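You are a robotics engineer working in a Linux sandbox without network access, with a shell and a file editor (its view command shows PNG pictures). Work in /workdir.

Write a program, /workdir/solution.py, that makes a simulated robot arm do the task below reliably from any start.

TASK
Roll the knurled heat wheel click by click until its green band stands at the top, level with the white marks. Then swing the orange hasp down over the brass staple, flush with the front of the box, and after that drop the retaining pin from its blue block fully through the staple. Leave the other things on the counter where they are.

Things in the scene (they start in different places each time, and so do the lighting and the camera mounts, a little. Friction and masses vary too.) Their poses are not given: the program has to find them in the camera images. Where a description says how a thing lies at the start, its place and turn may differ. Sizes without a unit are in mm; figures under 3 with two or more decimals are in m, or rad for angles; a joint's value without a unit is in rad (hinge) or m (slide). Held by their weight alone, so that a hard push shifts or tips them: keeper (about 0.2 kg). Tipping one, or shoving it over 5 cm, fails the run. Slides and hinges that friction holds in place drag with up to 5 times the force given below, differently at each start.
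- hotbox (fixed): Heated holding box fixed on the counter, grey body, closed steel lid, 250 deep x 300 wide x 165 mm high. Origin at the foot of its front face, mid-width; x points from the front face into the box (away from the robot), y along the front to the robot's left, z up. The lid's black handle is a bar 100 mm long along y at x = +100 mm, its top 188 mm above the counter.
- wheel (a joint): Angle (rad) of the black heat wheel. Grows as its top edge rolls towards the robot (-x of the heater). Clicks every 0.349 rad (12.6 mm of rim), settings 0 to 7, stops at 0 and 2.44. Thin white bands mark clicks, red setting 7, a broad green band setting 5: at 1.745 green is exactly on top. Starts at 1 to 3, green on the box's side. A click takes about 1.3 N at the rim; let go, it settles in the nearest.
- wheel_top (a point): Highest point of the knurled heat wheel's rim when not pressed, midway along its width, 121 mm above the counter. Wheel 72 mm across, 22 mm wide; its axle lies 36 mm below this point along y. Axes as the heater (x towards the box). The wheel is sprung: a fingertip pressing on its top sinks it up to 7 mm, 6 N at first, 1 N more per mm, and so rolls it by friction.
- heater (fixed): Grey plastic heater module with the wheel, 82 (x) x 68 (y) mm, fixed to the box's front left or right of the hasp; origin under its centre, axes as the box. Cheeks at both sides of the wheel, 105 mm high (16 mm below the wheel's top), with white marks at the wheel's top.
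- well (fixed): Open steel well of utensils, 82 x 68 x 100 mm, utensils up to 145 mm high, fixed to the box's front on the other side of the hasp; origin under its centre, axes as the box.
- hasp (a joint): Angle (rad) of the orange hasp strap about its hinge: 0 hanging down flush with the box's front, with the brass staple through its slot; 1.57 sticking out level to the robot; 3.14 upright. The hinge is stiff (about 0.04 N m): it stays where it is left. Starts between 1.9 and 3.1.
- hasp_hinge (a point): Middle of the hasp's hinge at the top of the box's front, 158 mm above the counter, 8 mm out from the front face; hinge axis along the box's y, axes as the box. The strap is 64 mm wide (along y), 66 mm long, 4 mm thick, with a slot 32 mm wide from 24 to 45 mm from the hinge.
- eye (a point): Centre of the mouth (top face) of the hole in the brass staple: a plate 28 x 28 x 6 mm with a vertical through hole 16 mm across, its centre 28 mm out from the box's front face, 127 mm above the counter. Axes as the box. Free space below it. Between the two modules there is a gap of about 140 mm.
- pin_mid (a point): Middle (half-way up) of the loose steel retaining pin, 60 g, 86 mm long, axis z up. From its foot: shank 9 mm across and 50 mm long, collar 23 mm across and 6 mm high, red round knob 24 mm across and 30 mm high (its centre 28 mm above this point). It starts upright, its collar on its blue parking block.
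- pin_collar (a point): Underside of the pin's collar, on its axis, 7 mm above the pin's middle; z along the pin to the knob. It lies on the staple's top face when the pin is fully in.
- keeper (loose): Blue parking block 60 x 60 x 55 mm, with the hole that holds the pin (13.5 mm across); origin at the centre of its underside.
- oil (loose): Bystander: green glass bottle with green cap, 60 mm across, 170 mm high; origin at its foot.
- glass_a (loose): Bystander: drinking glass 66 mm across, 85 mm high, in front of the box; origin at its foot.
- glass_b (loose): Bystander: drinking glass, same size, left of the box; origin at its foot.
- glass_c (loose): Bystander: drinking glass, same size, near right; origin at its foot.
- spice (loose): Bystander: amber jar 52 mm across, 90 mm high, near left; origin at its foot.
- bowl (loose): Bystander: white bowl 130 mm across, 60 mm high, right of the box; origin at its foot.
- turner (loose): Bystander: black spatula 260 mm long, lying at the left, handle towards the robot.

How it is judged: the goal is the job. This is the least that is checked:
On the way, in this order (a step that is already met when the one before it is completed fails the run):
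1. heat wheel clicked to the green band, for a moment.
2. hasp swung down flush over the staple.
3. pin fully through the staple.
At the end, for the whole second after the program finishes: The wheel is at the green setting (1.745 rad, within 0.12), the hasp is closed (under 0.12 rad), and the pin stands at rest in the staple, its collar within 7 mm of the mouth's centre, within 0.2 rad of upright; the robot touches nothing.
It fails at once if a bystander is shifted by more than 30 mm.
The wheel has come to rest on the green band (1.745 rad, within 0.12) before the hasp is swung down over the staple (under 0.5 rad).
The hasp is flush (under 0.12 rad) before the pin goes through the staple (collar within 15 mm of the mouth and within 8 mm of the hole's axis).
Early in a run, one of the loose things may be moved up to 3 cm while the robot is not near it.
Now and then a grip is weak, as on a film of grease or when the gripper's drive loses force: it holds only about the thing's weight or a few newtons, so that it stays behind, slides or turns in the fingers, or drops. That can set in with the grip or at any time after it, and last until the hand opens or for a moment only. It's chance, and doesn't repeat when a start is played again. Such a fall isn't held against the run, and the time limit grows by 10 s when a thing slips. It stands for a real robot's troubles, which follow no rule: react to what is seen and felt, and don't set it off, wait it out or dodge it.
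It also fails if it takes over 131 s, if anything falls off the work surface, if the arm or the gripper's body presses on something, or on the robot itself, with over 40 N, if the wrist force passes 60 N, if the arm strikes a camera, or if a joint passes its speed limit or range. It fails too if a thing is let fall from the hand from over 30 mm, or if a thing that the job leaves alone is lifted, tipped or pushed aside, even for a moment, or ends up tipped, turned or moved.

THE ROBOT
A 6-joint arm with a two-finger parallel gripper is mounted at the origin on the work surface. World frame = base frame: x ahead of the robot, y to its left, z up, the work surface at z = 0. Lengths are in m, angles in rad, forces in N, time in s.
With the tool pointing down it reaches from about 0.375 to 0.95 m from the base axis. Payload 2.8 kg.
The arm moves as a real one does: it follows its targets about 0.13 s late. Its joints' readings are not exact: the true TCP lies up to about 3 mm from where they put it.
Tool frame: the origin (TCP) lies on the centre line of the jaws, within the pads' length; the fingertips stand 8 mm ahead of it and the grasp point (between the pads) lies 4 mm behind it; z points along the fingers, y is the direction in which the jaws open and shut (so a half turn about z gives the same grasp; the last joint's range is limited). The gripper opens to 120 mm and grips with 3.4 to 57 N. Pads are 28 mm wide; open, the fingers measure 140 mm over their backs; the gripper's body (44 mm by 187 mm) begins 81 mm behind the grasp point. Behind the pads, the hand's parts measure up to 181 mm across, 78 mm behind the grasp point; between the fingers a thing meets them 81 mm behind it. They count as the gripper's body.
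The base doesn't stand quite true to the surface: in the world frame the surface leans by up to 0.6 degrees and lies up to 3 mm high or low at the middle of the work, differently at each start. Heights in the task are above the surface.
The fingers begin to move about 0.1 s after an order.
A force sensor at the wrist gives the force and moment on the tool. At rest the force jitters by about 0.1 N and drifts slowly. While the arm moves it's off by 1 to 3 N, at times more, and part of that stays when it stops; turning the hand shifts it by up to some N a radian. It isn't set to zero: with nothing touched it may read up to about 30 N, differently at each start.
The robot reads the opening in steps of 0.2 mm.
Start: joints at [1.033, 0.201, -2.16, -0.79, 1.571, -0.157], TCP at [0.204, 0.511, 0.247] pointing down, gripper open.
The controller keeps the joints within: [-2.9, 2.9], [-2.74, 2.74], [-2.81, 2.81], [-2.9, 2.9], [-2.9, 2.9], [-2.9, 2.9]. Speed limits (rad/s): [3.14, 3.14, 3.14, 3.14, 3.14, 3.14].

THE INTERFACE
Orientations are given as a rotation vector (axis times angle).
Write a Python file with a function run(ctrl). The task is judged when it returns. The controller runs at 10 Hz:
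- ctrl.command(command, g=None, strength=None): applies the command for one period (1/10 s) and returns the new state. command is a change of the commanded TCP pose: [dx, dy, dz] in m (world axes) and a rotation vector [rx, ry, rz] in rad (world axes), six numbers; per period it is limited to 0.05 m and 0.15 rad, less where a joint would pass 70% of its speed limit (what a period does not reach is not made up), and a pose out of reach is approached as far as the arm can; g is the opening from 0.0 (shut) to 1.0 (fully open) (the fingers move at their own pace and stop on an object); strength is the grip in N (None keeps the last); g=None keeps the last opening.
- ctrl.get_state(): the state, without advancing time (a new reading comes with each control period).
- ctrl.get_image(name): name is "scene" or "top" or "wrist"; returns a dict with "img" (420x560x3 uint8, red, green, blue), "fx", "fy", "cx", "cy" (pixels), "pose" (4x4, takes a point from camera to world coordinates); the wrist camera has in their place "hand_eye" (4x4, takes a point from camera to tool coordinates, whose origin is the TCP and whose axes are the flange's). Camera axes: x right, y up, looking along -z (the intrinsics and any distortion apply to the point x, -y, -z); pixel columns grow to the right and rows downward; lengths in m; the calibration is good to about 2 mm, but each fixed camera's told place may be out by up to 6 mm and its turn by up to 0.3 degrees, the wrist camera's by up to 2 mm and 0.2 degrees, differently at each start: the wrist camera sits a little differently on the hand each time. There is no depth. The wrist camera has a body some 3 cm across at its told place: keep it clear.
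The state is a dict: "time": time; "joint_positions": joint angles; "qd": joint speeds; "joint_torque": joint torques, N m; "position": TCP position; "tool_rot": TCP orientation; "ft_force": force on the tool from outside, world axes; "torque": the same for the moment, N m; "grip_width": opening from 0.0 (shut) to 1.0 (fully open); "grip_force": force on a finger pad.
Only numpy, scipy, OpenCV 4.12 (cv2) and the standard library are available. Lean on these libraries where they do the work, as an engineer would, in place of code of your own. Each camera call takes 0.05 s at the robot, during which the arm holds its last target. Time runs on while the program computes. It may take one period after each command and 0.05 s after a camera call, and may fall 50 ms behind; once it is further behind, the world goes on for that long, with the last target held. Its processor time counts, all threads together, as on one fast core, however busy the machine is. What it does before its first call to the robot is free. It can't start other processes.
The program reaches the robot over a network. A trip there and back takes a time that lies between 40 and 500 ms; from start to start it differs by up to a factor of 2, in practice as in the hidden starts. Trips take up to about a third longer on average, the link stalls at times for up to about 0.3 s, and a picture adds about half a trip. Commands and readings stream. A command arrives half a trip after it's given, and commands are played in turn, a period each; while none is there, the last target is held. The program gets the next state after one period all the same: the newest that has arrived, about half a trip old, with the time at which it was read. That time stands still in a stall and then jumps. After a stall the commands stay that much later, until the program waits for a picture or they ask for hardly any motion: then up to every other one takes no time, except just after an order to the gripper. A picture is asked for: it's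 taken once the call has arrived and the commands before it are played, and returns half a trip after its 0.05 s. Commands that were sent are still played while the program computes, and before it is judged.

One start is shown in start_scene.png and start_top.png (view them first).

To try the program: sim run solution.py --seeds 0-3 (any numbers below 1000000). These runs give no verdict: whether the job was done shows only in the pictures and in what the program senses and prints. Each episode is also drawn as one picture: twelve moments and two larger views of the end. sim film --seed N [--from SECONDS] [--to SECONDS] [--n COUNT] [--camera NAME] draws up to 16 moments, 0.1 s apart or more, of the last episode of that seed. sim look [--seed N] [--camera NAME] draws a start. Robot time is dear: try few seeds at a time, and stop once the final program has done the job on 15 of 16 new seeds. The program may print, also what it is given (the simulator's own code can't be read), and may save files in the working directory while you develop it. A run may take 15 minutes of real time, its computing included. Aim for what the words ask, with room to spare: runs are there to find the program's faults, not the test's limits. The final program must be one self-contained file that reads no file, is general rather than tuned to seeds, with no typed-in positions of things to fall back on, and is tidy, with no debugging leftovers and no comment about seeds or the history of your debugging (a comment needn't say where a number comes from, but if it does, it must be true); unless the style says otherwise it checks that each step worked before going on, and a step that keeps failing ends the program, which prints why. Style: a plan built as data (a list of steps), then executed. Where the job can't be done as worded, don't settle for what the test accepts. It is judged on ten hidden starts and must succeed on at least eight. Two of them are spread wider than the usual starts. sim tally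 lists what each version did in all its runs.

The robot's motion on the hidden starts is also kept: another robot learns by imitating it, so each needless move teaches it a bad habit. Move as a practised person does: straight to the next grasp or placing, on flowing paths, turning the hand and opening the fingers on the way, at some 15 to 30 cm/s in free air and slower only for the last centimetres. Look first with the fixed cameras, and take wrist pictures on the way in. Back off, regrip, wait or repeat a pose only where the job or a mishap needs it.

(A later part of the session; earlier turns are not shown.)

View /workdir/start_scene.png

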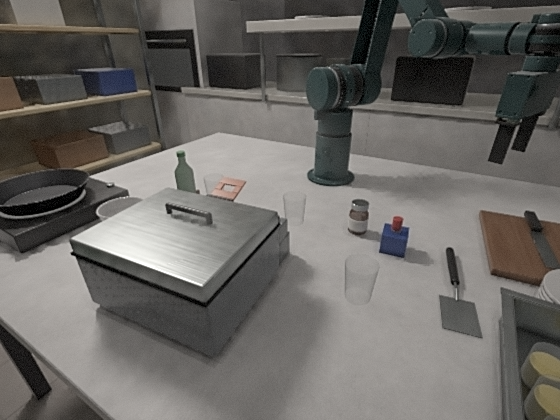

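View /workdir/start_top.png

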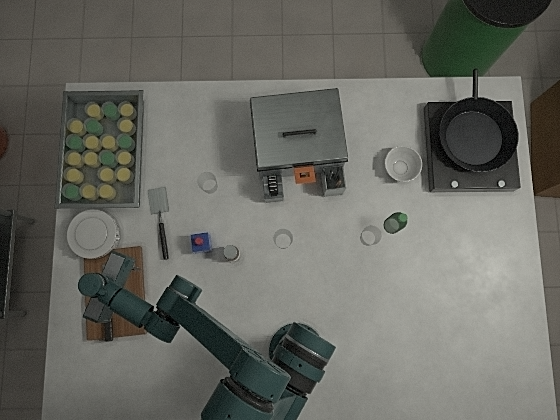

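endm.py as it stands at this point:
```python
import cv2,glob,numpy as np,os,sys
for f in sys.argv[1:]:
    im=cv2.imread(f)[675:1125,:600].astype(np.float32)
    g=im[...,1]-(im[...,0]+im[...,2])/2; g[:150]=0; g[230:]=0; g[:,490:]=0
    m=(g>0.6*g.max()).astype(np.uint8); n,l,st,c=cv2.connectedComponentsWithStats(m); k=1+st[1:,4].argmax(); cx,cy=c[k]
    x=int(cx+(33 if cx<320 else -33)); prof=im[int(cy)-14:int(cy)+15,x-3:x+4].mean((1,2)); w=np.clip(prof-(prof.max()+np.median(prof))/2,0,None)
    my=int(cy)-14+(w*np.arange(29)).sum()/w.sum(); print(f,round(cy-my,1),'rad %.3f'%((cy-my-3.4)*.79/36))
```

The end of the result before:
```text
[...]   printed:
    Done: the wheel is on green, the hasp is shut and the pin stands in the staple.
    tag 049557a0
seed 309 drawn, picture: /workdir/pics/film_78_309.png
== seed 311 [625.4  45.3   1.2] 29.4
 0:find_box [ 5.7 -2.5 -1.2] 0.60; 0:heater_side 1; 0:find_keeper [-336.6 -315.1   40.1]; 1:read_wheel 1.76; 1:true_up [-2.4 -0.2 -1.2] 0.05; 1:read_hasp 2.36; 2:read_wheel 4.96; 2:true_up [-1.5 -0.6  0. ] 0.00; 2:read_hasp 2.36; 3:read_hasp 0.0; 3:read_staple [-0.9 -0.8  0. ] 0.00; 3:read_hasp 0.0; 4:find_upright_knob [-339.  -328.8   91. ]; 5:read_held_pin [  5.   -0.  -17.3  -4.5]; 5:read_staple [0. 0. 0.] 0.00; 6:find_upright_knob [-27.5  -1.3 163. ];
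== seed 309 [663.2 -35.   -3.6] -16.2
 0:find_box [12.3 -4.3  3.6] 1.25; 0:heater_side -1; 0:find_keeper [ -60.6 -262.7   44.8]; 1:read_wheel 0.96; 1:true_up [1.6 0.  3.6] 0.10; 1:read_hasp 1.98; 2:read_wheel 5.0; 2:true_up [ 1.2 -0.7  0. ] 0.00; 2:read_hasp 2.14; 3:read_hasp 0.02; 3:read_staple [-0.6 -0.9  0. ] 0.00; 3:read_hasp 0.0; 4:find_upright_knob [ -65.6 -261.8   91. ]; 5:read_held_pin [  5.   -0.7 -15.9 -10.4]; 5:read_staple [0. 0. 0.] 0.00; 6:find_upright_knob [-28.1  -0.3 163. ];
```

```bash
cd /workdir; md5sum solution.py; sim run solution.py --seeds 400-407 | grep -v "drawn\|printed"; sim run solution.py --seeds 408-415 | grep -v "drawn\|printed"; python3 endm.py pics/film_*_4[01]?.png; python3 - <<'E'
import cv2,glob,numpy as np,os
I=[cv2.imread(f) for f in sorted(glob.glob('pics/film_*_4[01]?.png'),key=lambda f:f[-7:])]
I+=[I[0]*0]*(16-len(I))
W=[np.vstack([i[675+130:675+270,130:550],i[675+70:675+310,700:1120]]) for i in I]
cv2.imwrite('m.png',np.vstack([np.hstack(W[k:k+4]) for k in range(0,16,4)]))
E
```

View /workdir/m.png

```text
529efec19f4d6a7357760c406e064cff  solution.py
seed 400: ran (28.9 s, 0.6 s of it while the program computed)
  peaks (forces smoothed over 0.04 s; joint_speed as a share of its limit): {'wrist_N': 8.18, 'joint_speed': 0.36}
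    Done: the wheel is on green, the hasp is shut and the pin stands in the staple.
seed 401: ran (27.62 s, 0.74 s of it while the program computed)
  peaks (forces smoothed over 0.04 s; joint_speed as a share of its limit): {'wrist_N': 11.81, 'joint_speed': 0.36}
    Done: the wheel is on green, the hasp is shut and the pin stands in the staple.
seed 402: ran (28.27 s, 0.5 s of it while the program computed)
  peaks (forces smoothed over 0.04 s; joint_speed as a share of its limit): {'wrist_N': 9.6, 'joint_speed': 0.37}
    Done: the wheel is on green, the hasp is shut and the pin stands in the staple.
seed 403: ran (29.51 s, 0.59 s of it while the program computed)
  peaks (forces smoothed over 0.04 s; joint_speed as a share of its limit): {'wrist_N': 15.94, 'joint_speed': 0.36}
    Done: the wheel is on green, the hasp is shut and the pin stands in the staple.
seed 404: ran (27.77 s, 0.57 s of it while the program computed)
  peaks (forces smoothed over 0.04 s; joint_speed as a share of its limit): {'wrist_N': 10.83, 'joint_speed': 0.37}
    Done: the wheel is on green, the hasp is shut and the pin stands in the staple.
seed 405: ran (30.14 s, 0.74 s of it while the program computed)
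  peaks (forces smoothed over 0.04 s; joint_speed as a share of its limit): {'wrist_N': 8.78, 'joint_speed': 0.36}
    Done: the wheel is on green, the hasp is shut and the pin stands in the staple.
seed 406: ran (29.47 s, 0.79 s of it while the program computed)
  peaks (forces smoothed over 0.04 s; joint_speed as a share of its limit): {'wrist_N': 10.18, 'joint_speed': 0.36}
    Done: the wheel is on green, the hasp is shut and the pin stands in the staple.
seed 407: ran (29.28 s, 0.54 s of it while the program computed)
  peaks (forces smoothed over 0.04 s; joint_speed as a share of its limit): {'wrist_N': 15.56, 'joint_speed': 0.37}
    Done: the wheel is on green, the hasp is shut and the pin stands in the staple.
8 run
seed 408: ran (29.37 s, 0.55 s of it while the program computed)
  peaks (forces smoothed over 0.04 s; joint_speed as a share of its limit): {'wrist_N': 9.96, 'joint_speed': 0.36}
    Done: the wheel is on green, the hasp is shut and the pin stands in the staple.
seed 409: ran (30.39 s, 0.55 s of it while the program computed)
  peaks (forces smoothed over 0.04 s; joint_speed as a share of its limit): {'wrist_N': 11.67, 'joint_speed': 0.37}
    Done: the wheel is on green, the hasp is shut and the pin stands in the staple.
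seed 410: ran (29.86 s, 0.57 s of it while the program computed)
  peaks (forces smoothed over 0.04 s; joint_speed as a share of its limit): {'wrist_N': 10.12, 'joint_speed': 0.37}
    Done: the wheel is on green, the hasp is shut and the pin stands in the staple.
seed 411: ran (27.74 s, 0.56 s of it while the program computed)
  peaks (forces smoothed over 0.04 s; joint_speed as a share of its limit): {'wrist_N': 9.88, 'joint_speed': 0.37}
    Done: the wheel is on green, the hasp is shut and the pin stands in the staple.
seed 412: ran (30.44 s, 0.33 s of it while the program computed)
  peaks (forces smoothed over 0.04 s; joint_speed as a share of its limit): {'wrist_N': 10.82, 'joint_speed': 0.37}
    Done: the wheel is on green, the hasp is shut and the pin stands in the staple.
seed 413: ran (28.36 s, 0.42 s of it while the program computed)
  peaks (forces smoothed over 0.04 s; joint_speed as a share of its limit): {'wrist_N': 9.02, 'joint_speed': 0.37}
    Done: the wheel is on green, the hasp is shut and the pin stands in the staple.
seed 414: ran (27.71 s, 0.45 s of it while the program computed)
  peaks (forces smoothed over 0.04 s; joint_speed as a share of its limit): {'wrist_N': 10.08, 'joint_speed': 0.37}
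    Done: the wheel is on green, the hasp is shut and the pin stands in the staple.
seed 415: ran (29.66 s, 0.5 s of it while the program computed)
  peaks (forces smoothed over 0.04 s; joint_speed as a share of its limit): {'wrist_N': 25.56, 'joint_speed': 0.35}
    Done: the wheel is on green, the hasp is shut and the pin stands in the staple.
8 run
pics/film_86_400.png 3.8 rad 0.008
pics/film_86_401.png 3.6 rad 0.004
pics/film_86_402.png 3.0 rad -0.008
pics/film_86_403.png 3.1 rad -0.007
pics/film_86_404.png 3.8 rad 0.009
pics/film_86_405.png 3.0 rad -0.009
pics/film_86_406.png 3.5 rad 0.002
pics/film_86_407.png 3.2 rad -0.004
pics/film_94_408.png 3.4 rad 0.000
pics/film_94_409.png 3.3 rad -0.003
pics/film_94_410.png 3.1 rad -0.006
pics/film_94_411.png 3.7 rad 0.006
pics/film_94_412.png 3.1 rad -0.007
pics/film_94_413.png 3.3 rad -0.002
pics/film_94_414.png 3.3 rad -0.003
pics/film_94_415.png 3.0 rad -0.010
```

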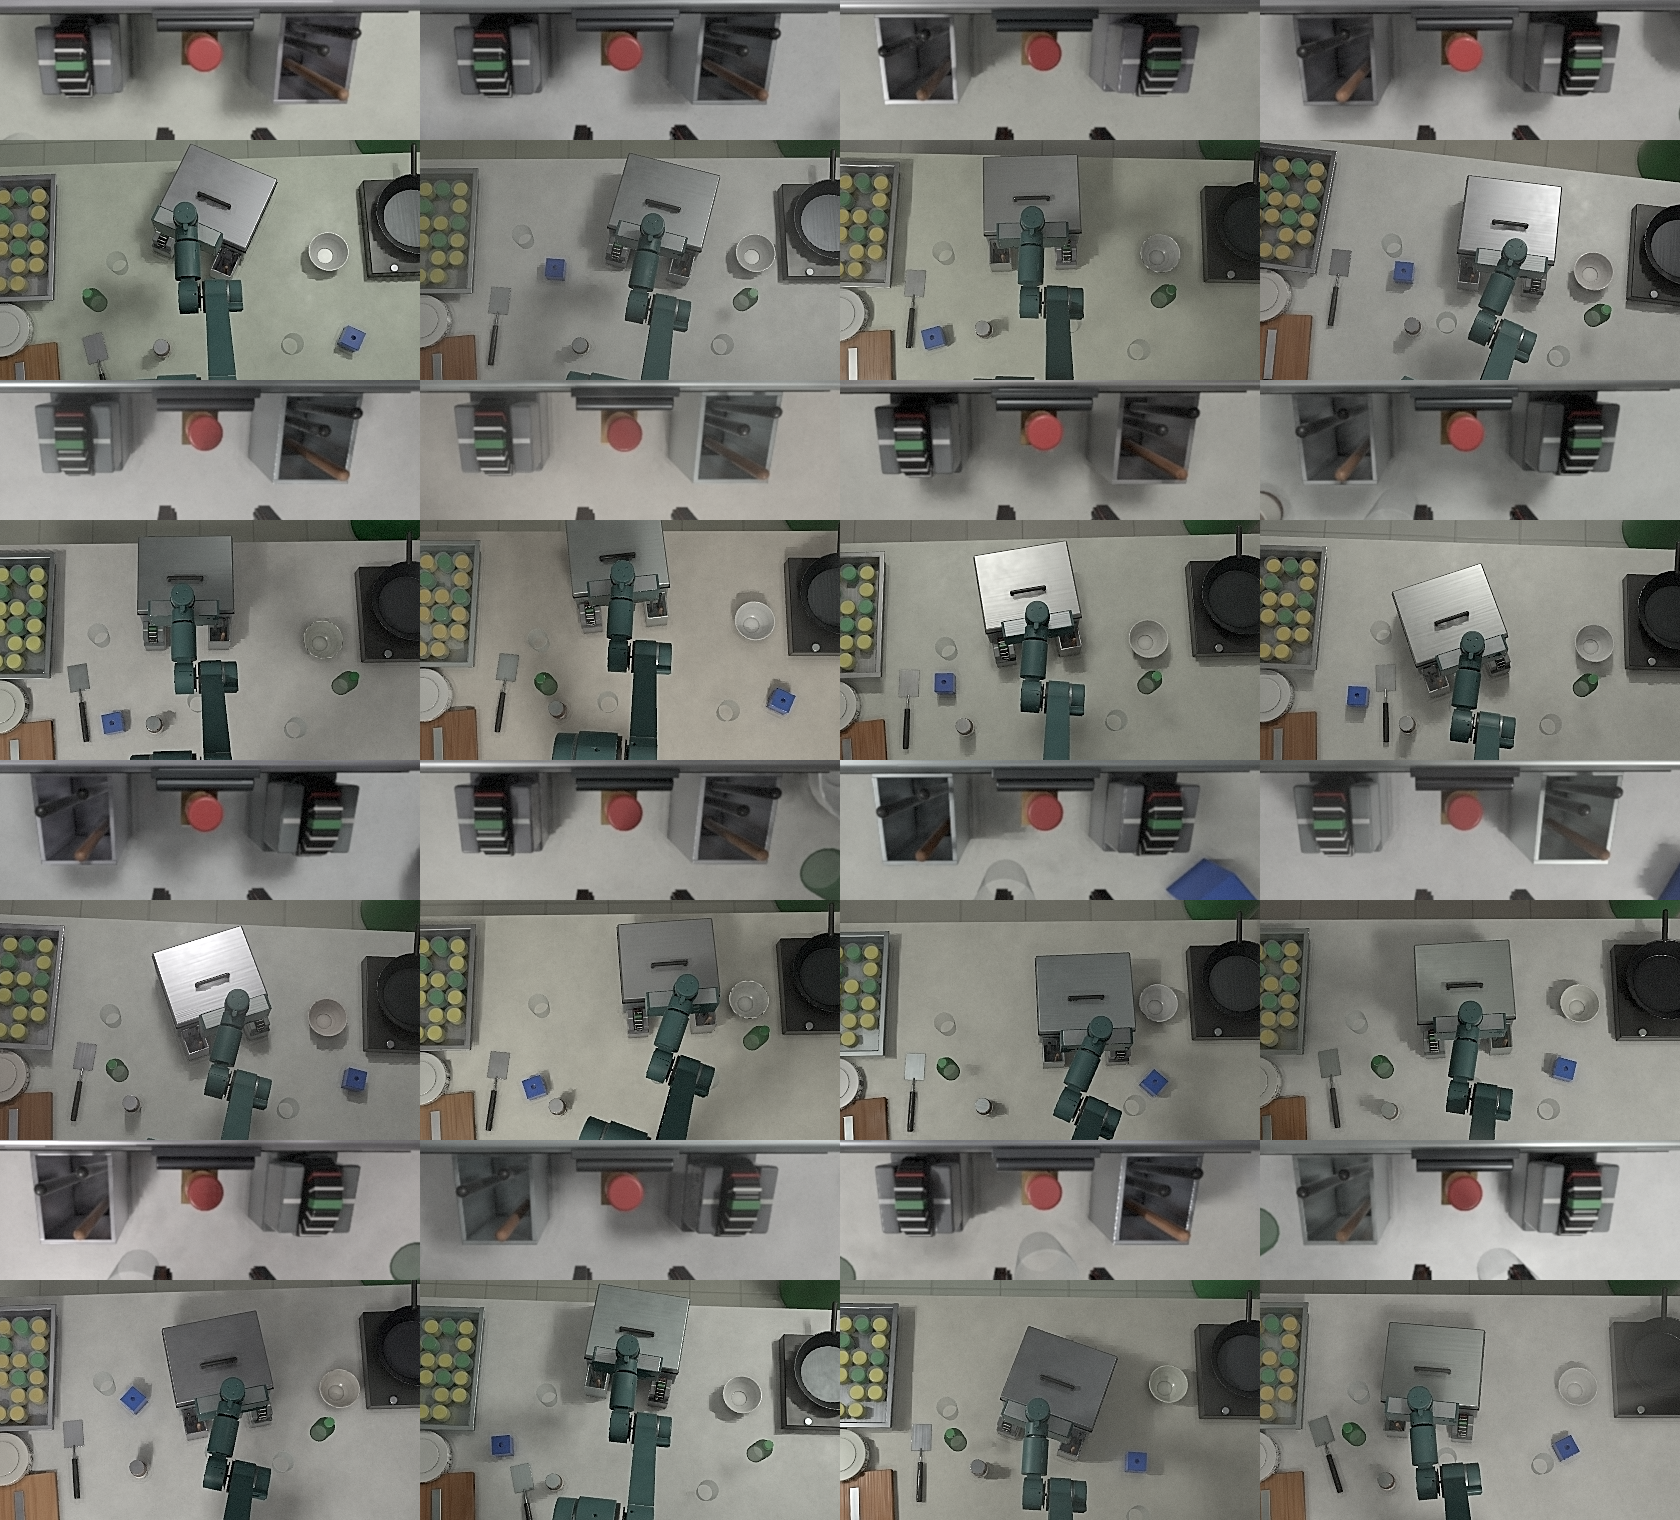

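```bash
cd /workdir; mkdir -p dev; for f in *.py *.sh m.png m2.png last.txt d; do [ $f != solution.py ] && mv $f dev/; done; rm -rf __pycache__; md5sum solution.py; grep -nic "seed\|debug\|pickle" solution.py; sim tally | tail -30; ls
```

```text
529efec19f4d6a7357760c406e064cff  solution.py
0
versions 1-11: 24 runs
version 12, solution.py: 8 runs, on seeds 100-107; peak wrist force 60 N, highest fall 2 mm, largest shift of a thing to be left alone 17 mm
version 13, recorded.py: 1 runs, on seeds 101; peak wrist force 11 N, highest fall 0 mm, largest shift of a thing to be left alone 0 mm
version 14, solution.py: 16 runs, on seeds 200-215; peak wrist force 16 N, highest fall 1 mm, largest shift of a thing to be left alone 2 mm
version 15, recorded.py: 2 runs, on seeds 203,212; peak wrist force 10 N, highest fall 0 mm, largest shift of a thing to be left alone 0 mm
version 16, recorded.py: 2 runs, on seeds 205,212; peak wrist force 12 N, highest fall 0 mm, largest shift of a thing to be left alone 0 mm
version 17, recorded.py: 2 runs, on seeds 203,212; peak wrist force 10 N, highest fall 0 mm, largest shift of a thing to be left alone 0 mm
version 18, recorded.py: 2 runs, on seeds 1,6; peak wrist force 8 N, highest fall 0 mm, largest shift of a thing to be left alone 0 mm
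version 19, solution.py: 16 runs, on seeds 300-315; peak wrist force 17 N, highest fall 1 mm, largest shift of a thing to be left alone 2 mm
version 20, recorded.py: 2 runs, on seeds 303,309; peak wrist force 12 N, highest fall 0 mm, largest shift of a thing to be left alone 0 mm
version 21, recorded.py: 1 runs, on seeds 311; peak wrist force 0 N, highest fall 0 mm, largest shift of a thing to be left alone 0 mm
version 22, recorded.py: 2 runs, on seeds 309,311; peak wrist force 12 N, highest fall 1 mm, largest shift of a thing to be left alone 0 mm
version 23, solution.py as it stands: 16 runs, on seeds 400-415; peak wrist force 26 N, highest fall 0 mm, largest shift of a thing to be left alone 2 mm
dev
pics
solution.py
start_scene.png
start_top.png
```

```bash
cd /workdir; for s in 100 101 102 103 104 105 106 107; do sim look --seed $s --camera top; done | awk '{print $2}' > /tmp/l; python3 - <<'E'
import cv2,numpy as np
out=[]
for s,f in zip(range(100,108),open('/tmp/l').read().split()):
    a=cv2.resize(cv2.imread(f),(600,450),interpolation=cv2.INTER_CUBIC); b=cv2.imread(f'pics/film_32_{s}.png')[675:,600:]
    ga,gb=(cv2.cvtColor(x,cv2.COLOR_BGR2GRAY) for x in (a,b))
    im=np.dstack([ga,ga,gb])[110:330,110:510]; im=cv2.resize(cv2.convertScaleAbs(im,alpha=1.6,beta=-40),None,fx=2,fy=2); cv2.putText(im,str(s),(5,25),0,.9,(0,255,0),2); out.append(im)
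cv2.imwrite('dev/m.png',np.vstack([np.hstack(out[k:k+2]) for k in range(0,8,2)]))
E
```

View /workdir/dev/m.png

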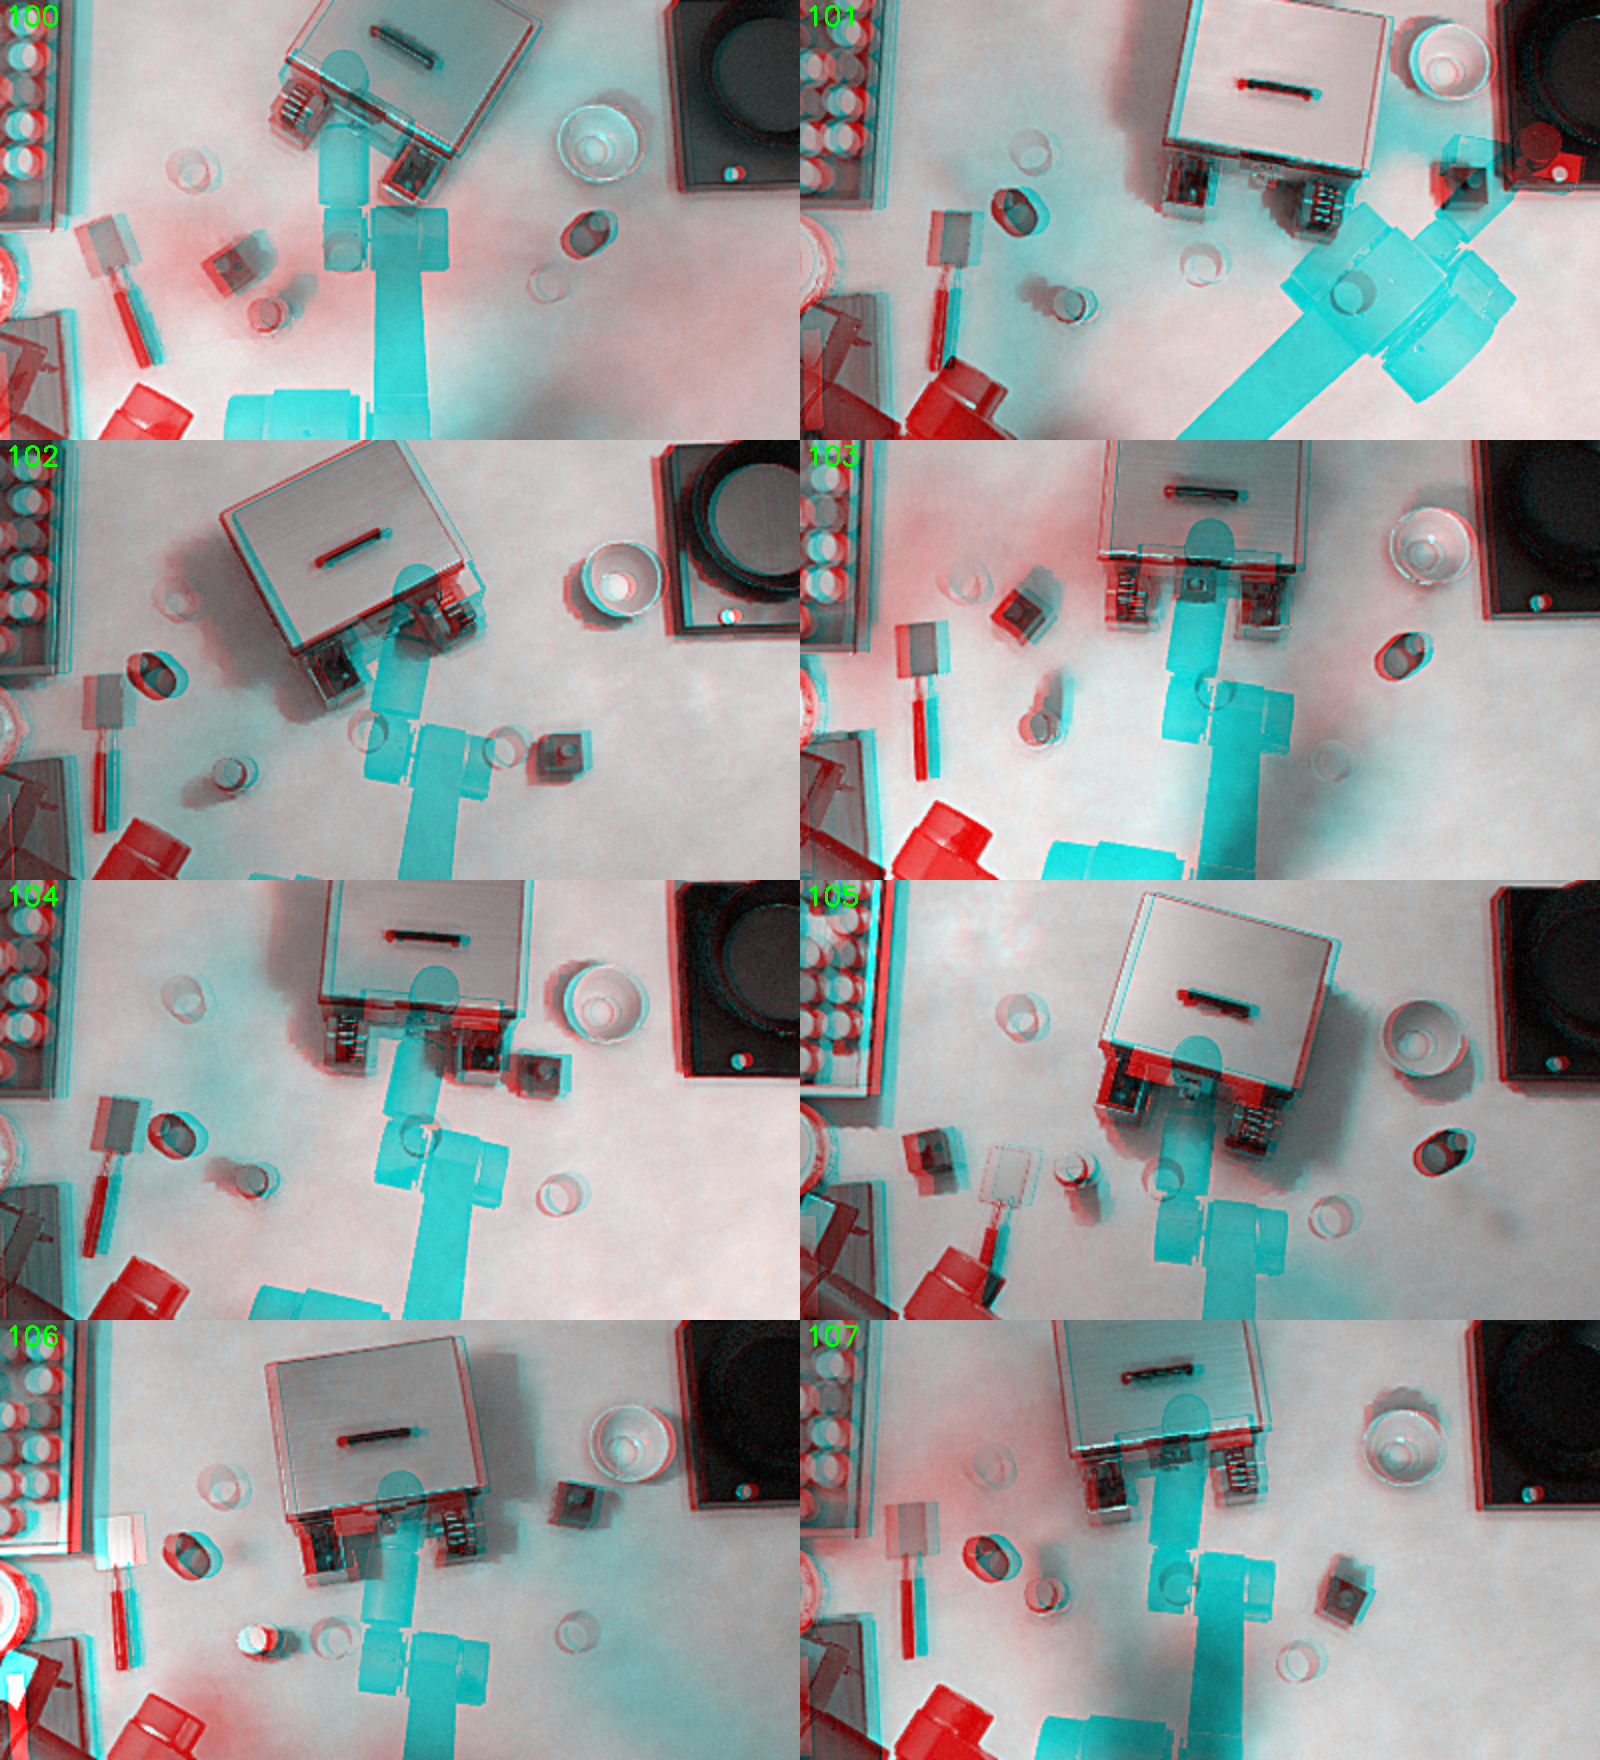

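```bash
cd /workdir; for s in 100 102 103 104 105 106 107; do sim film --seed $s --camera top --n 2; done | awk '{print $2}' > /tmp/l; python3 - <<'E'
import cv2,numpy as np
out=[]
for f in open('/tmp/l').read().split():
    im=cv2.imread(f); print(f,im.shape)
    h=im.shape[0]; w=h*4//3
    ga,gb=(cv2.resize(cv2.cvtColor(x,cv2.COLOR_BGR2GRAY),(600,450),interpolation=cv2.INTER_CUBIC) for x in (im[:,:w],im[:,w:2*w]))
    im=np.dstack([ga,ga,gb])[110:330,110:510]; im=cv2.resize(cv2.convertScaleAbs(im,alpha=1.6,beta=-40),None,fx=2,fy=2); cv2.putText(im,f[-7:-4],(5,25),0,.9,(0,255,0),2); out.append(im)
out+=[out[0]*0]*(8-len(out))
cv2.imwrite('dev/m.png',np.vstack([np.hstack(out[k:k+2]) for k in range(0,8,2)]))
E
```

View /workdir/dev/m.png

```text
/workdir/pics/part_1_100.png (450, 1200, 3)
/workdir/pics/part_2_102.png (450, 1200, 3)
/workdir/pics/part_3_103.png (450, 1200, 3)
/workdir/pics/part_4_104.png (450, 1200, 3)
/workdir/pics/part_5_105.png (450, 1200, 3)
/workdir/pics/part_6_106.png (450, 1200, 3)
/workdir/pics/part_7_107.png (450, 1200, 3)
```

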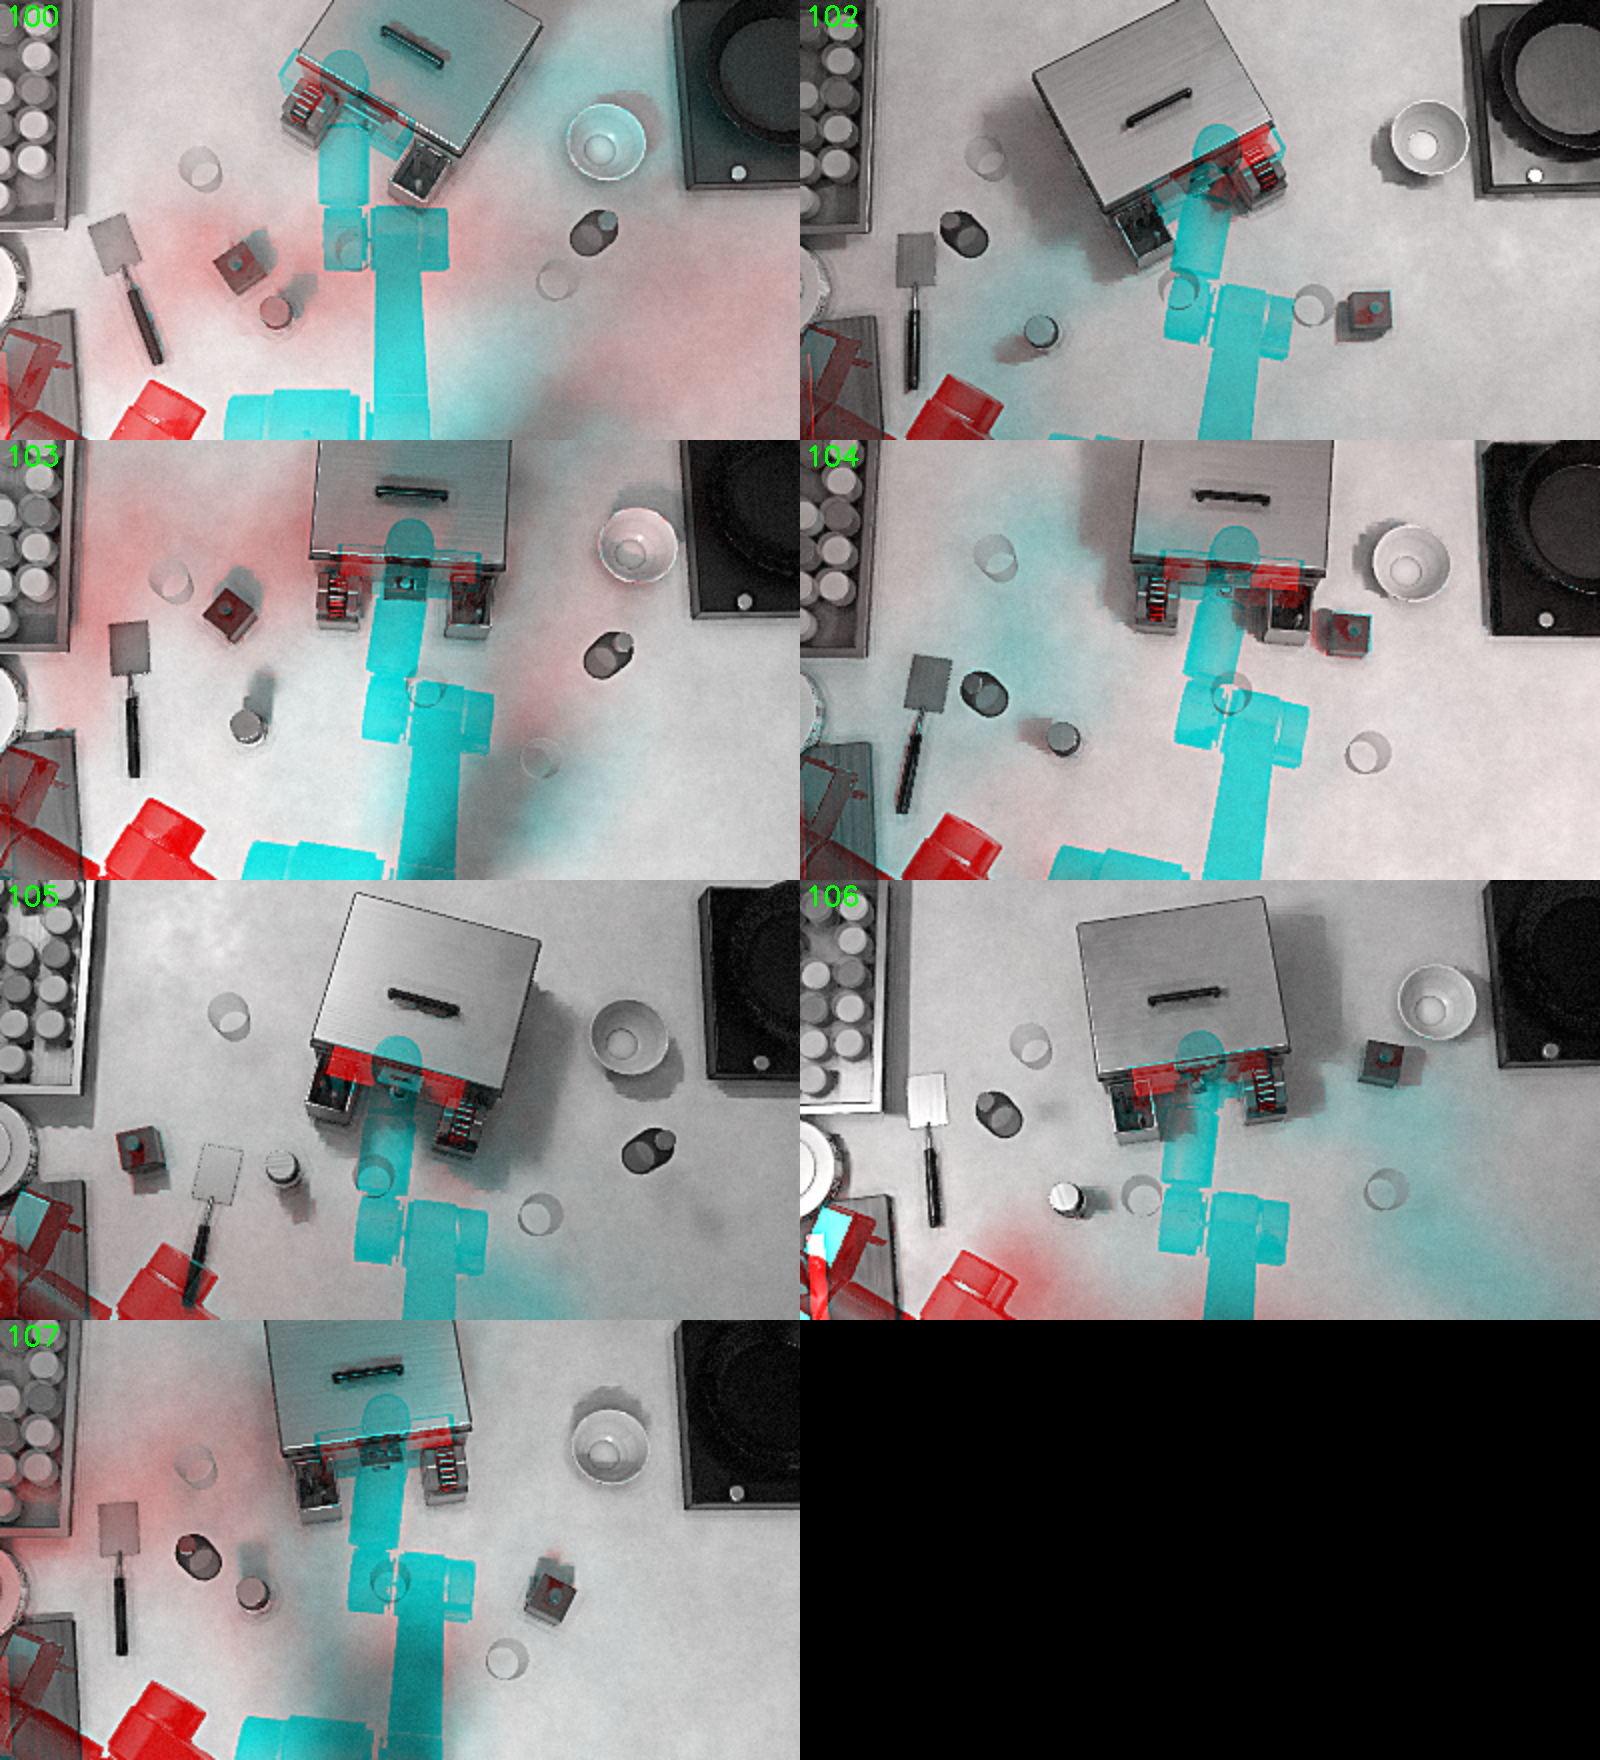

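```bash
cd /workdir; sim film --seed 104 --camera scene --from 19.6 --to 21.6 --n 12;  sim film --seed 104 --camera wrist --from 19.6 --to 21.6 --n 16; sim film --seed 105 --camera scene --from 20 --to 26.5 --n 16
```

```text
picture: /workdir/pics/part_8_104.png
picture: /workdir/pics/part_9_104.png
picture: /workdir/pics/part_10_105.png
```

View /workdir/pics/part_9_104.png

View /workdir/pics/part_10_105.png

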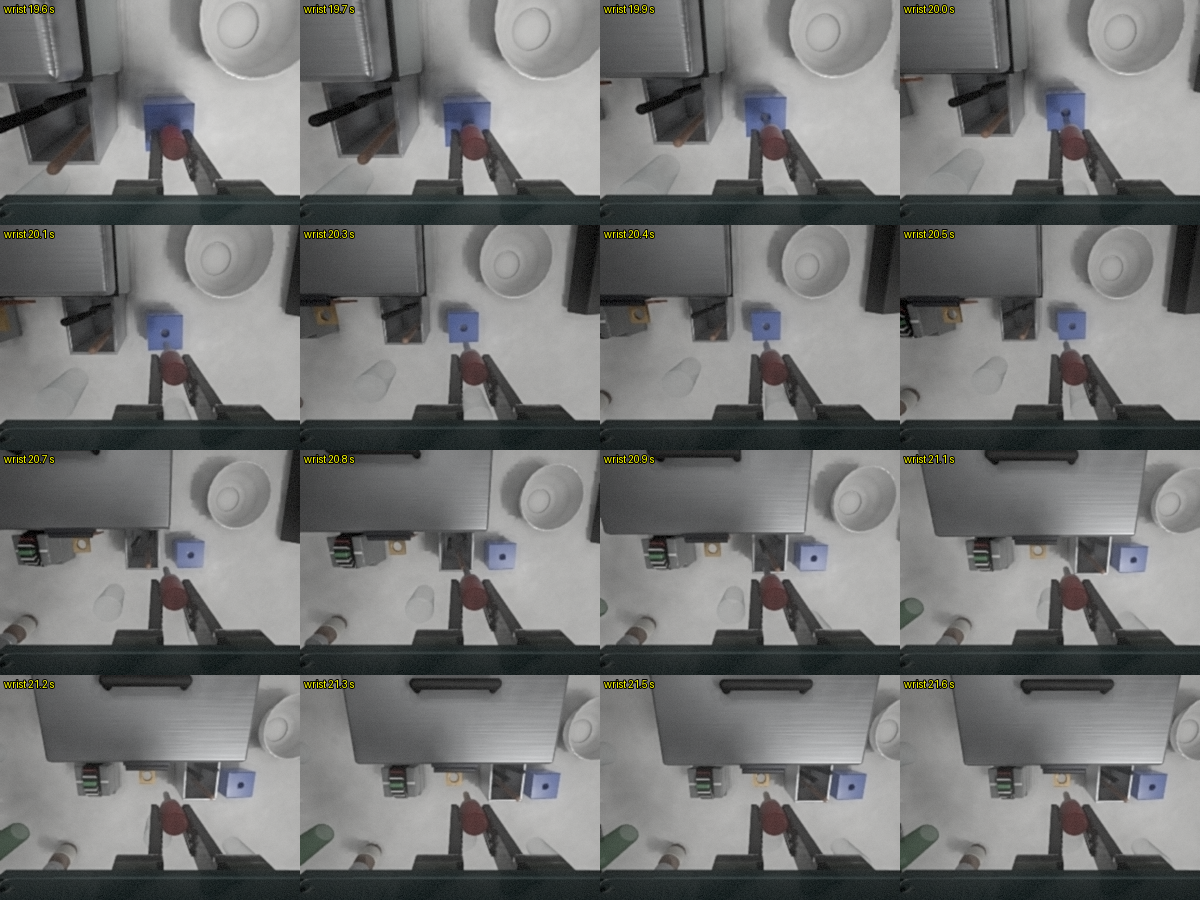

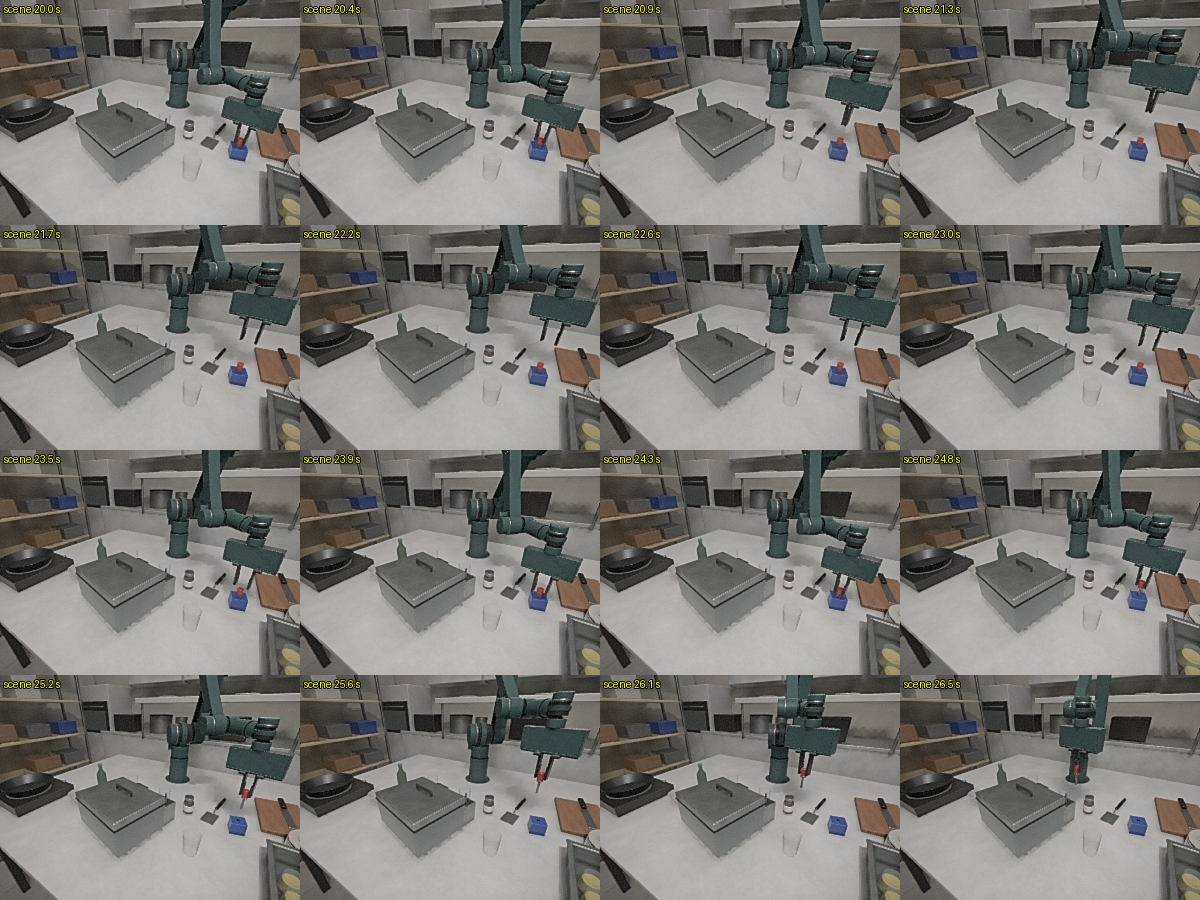

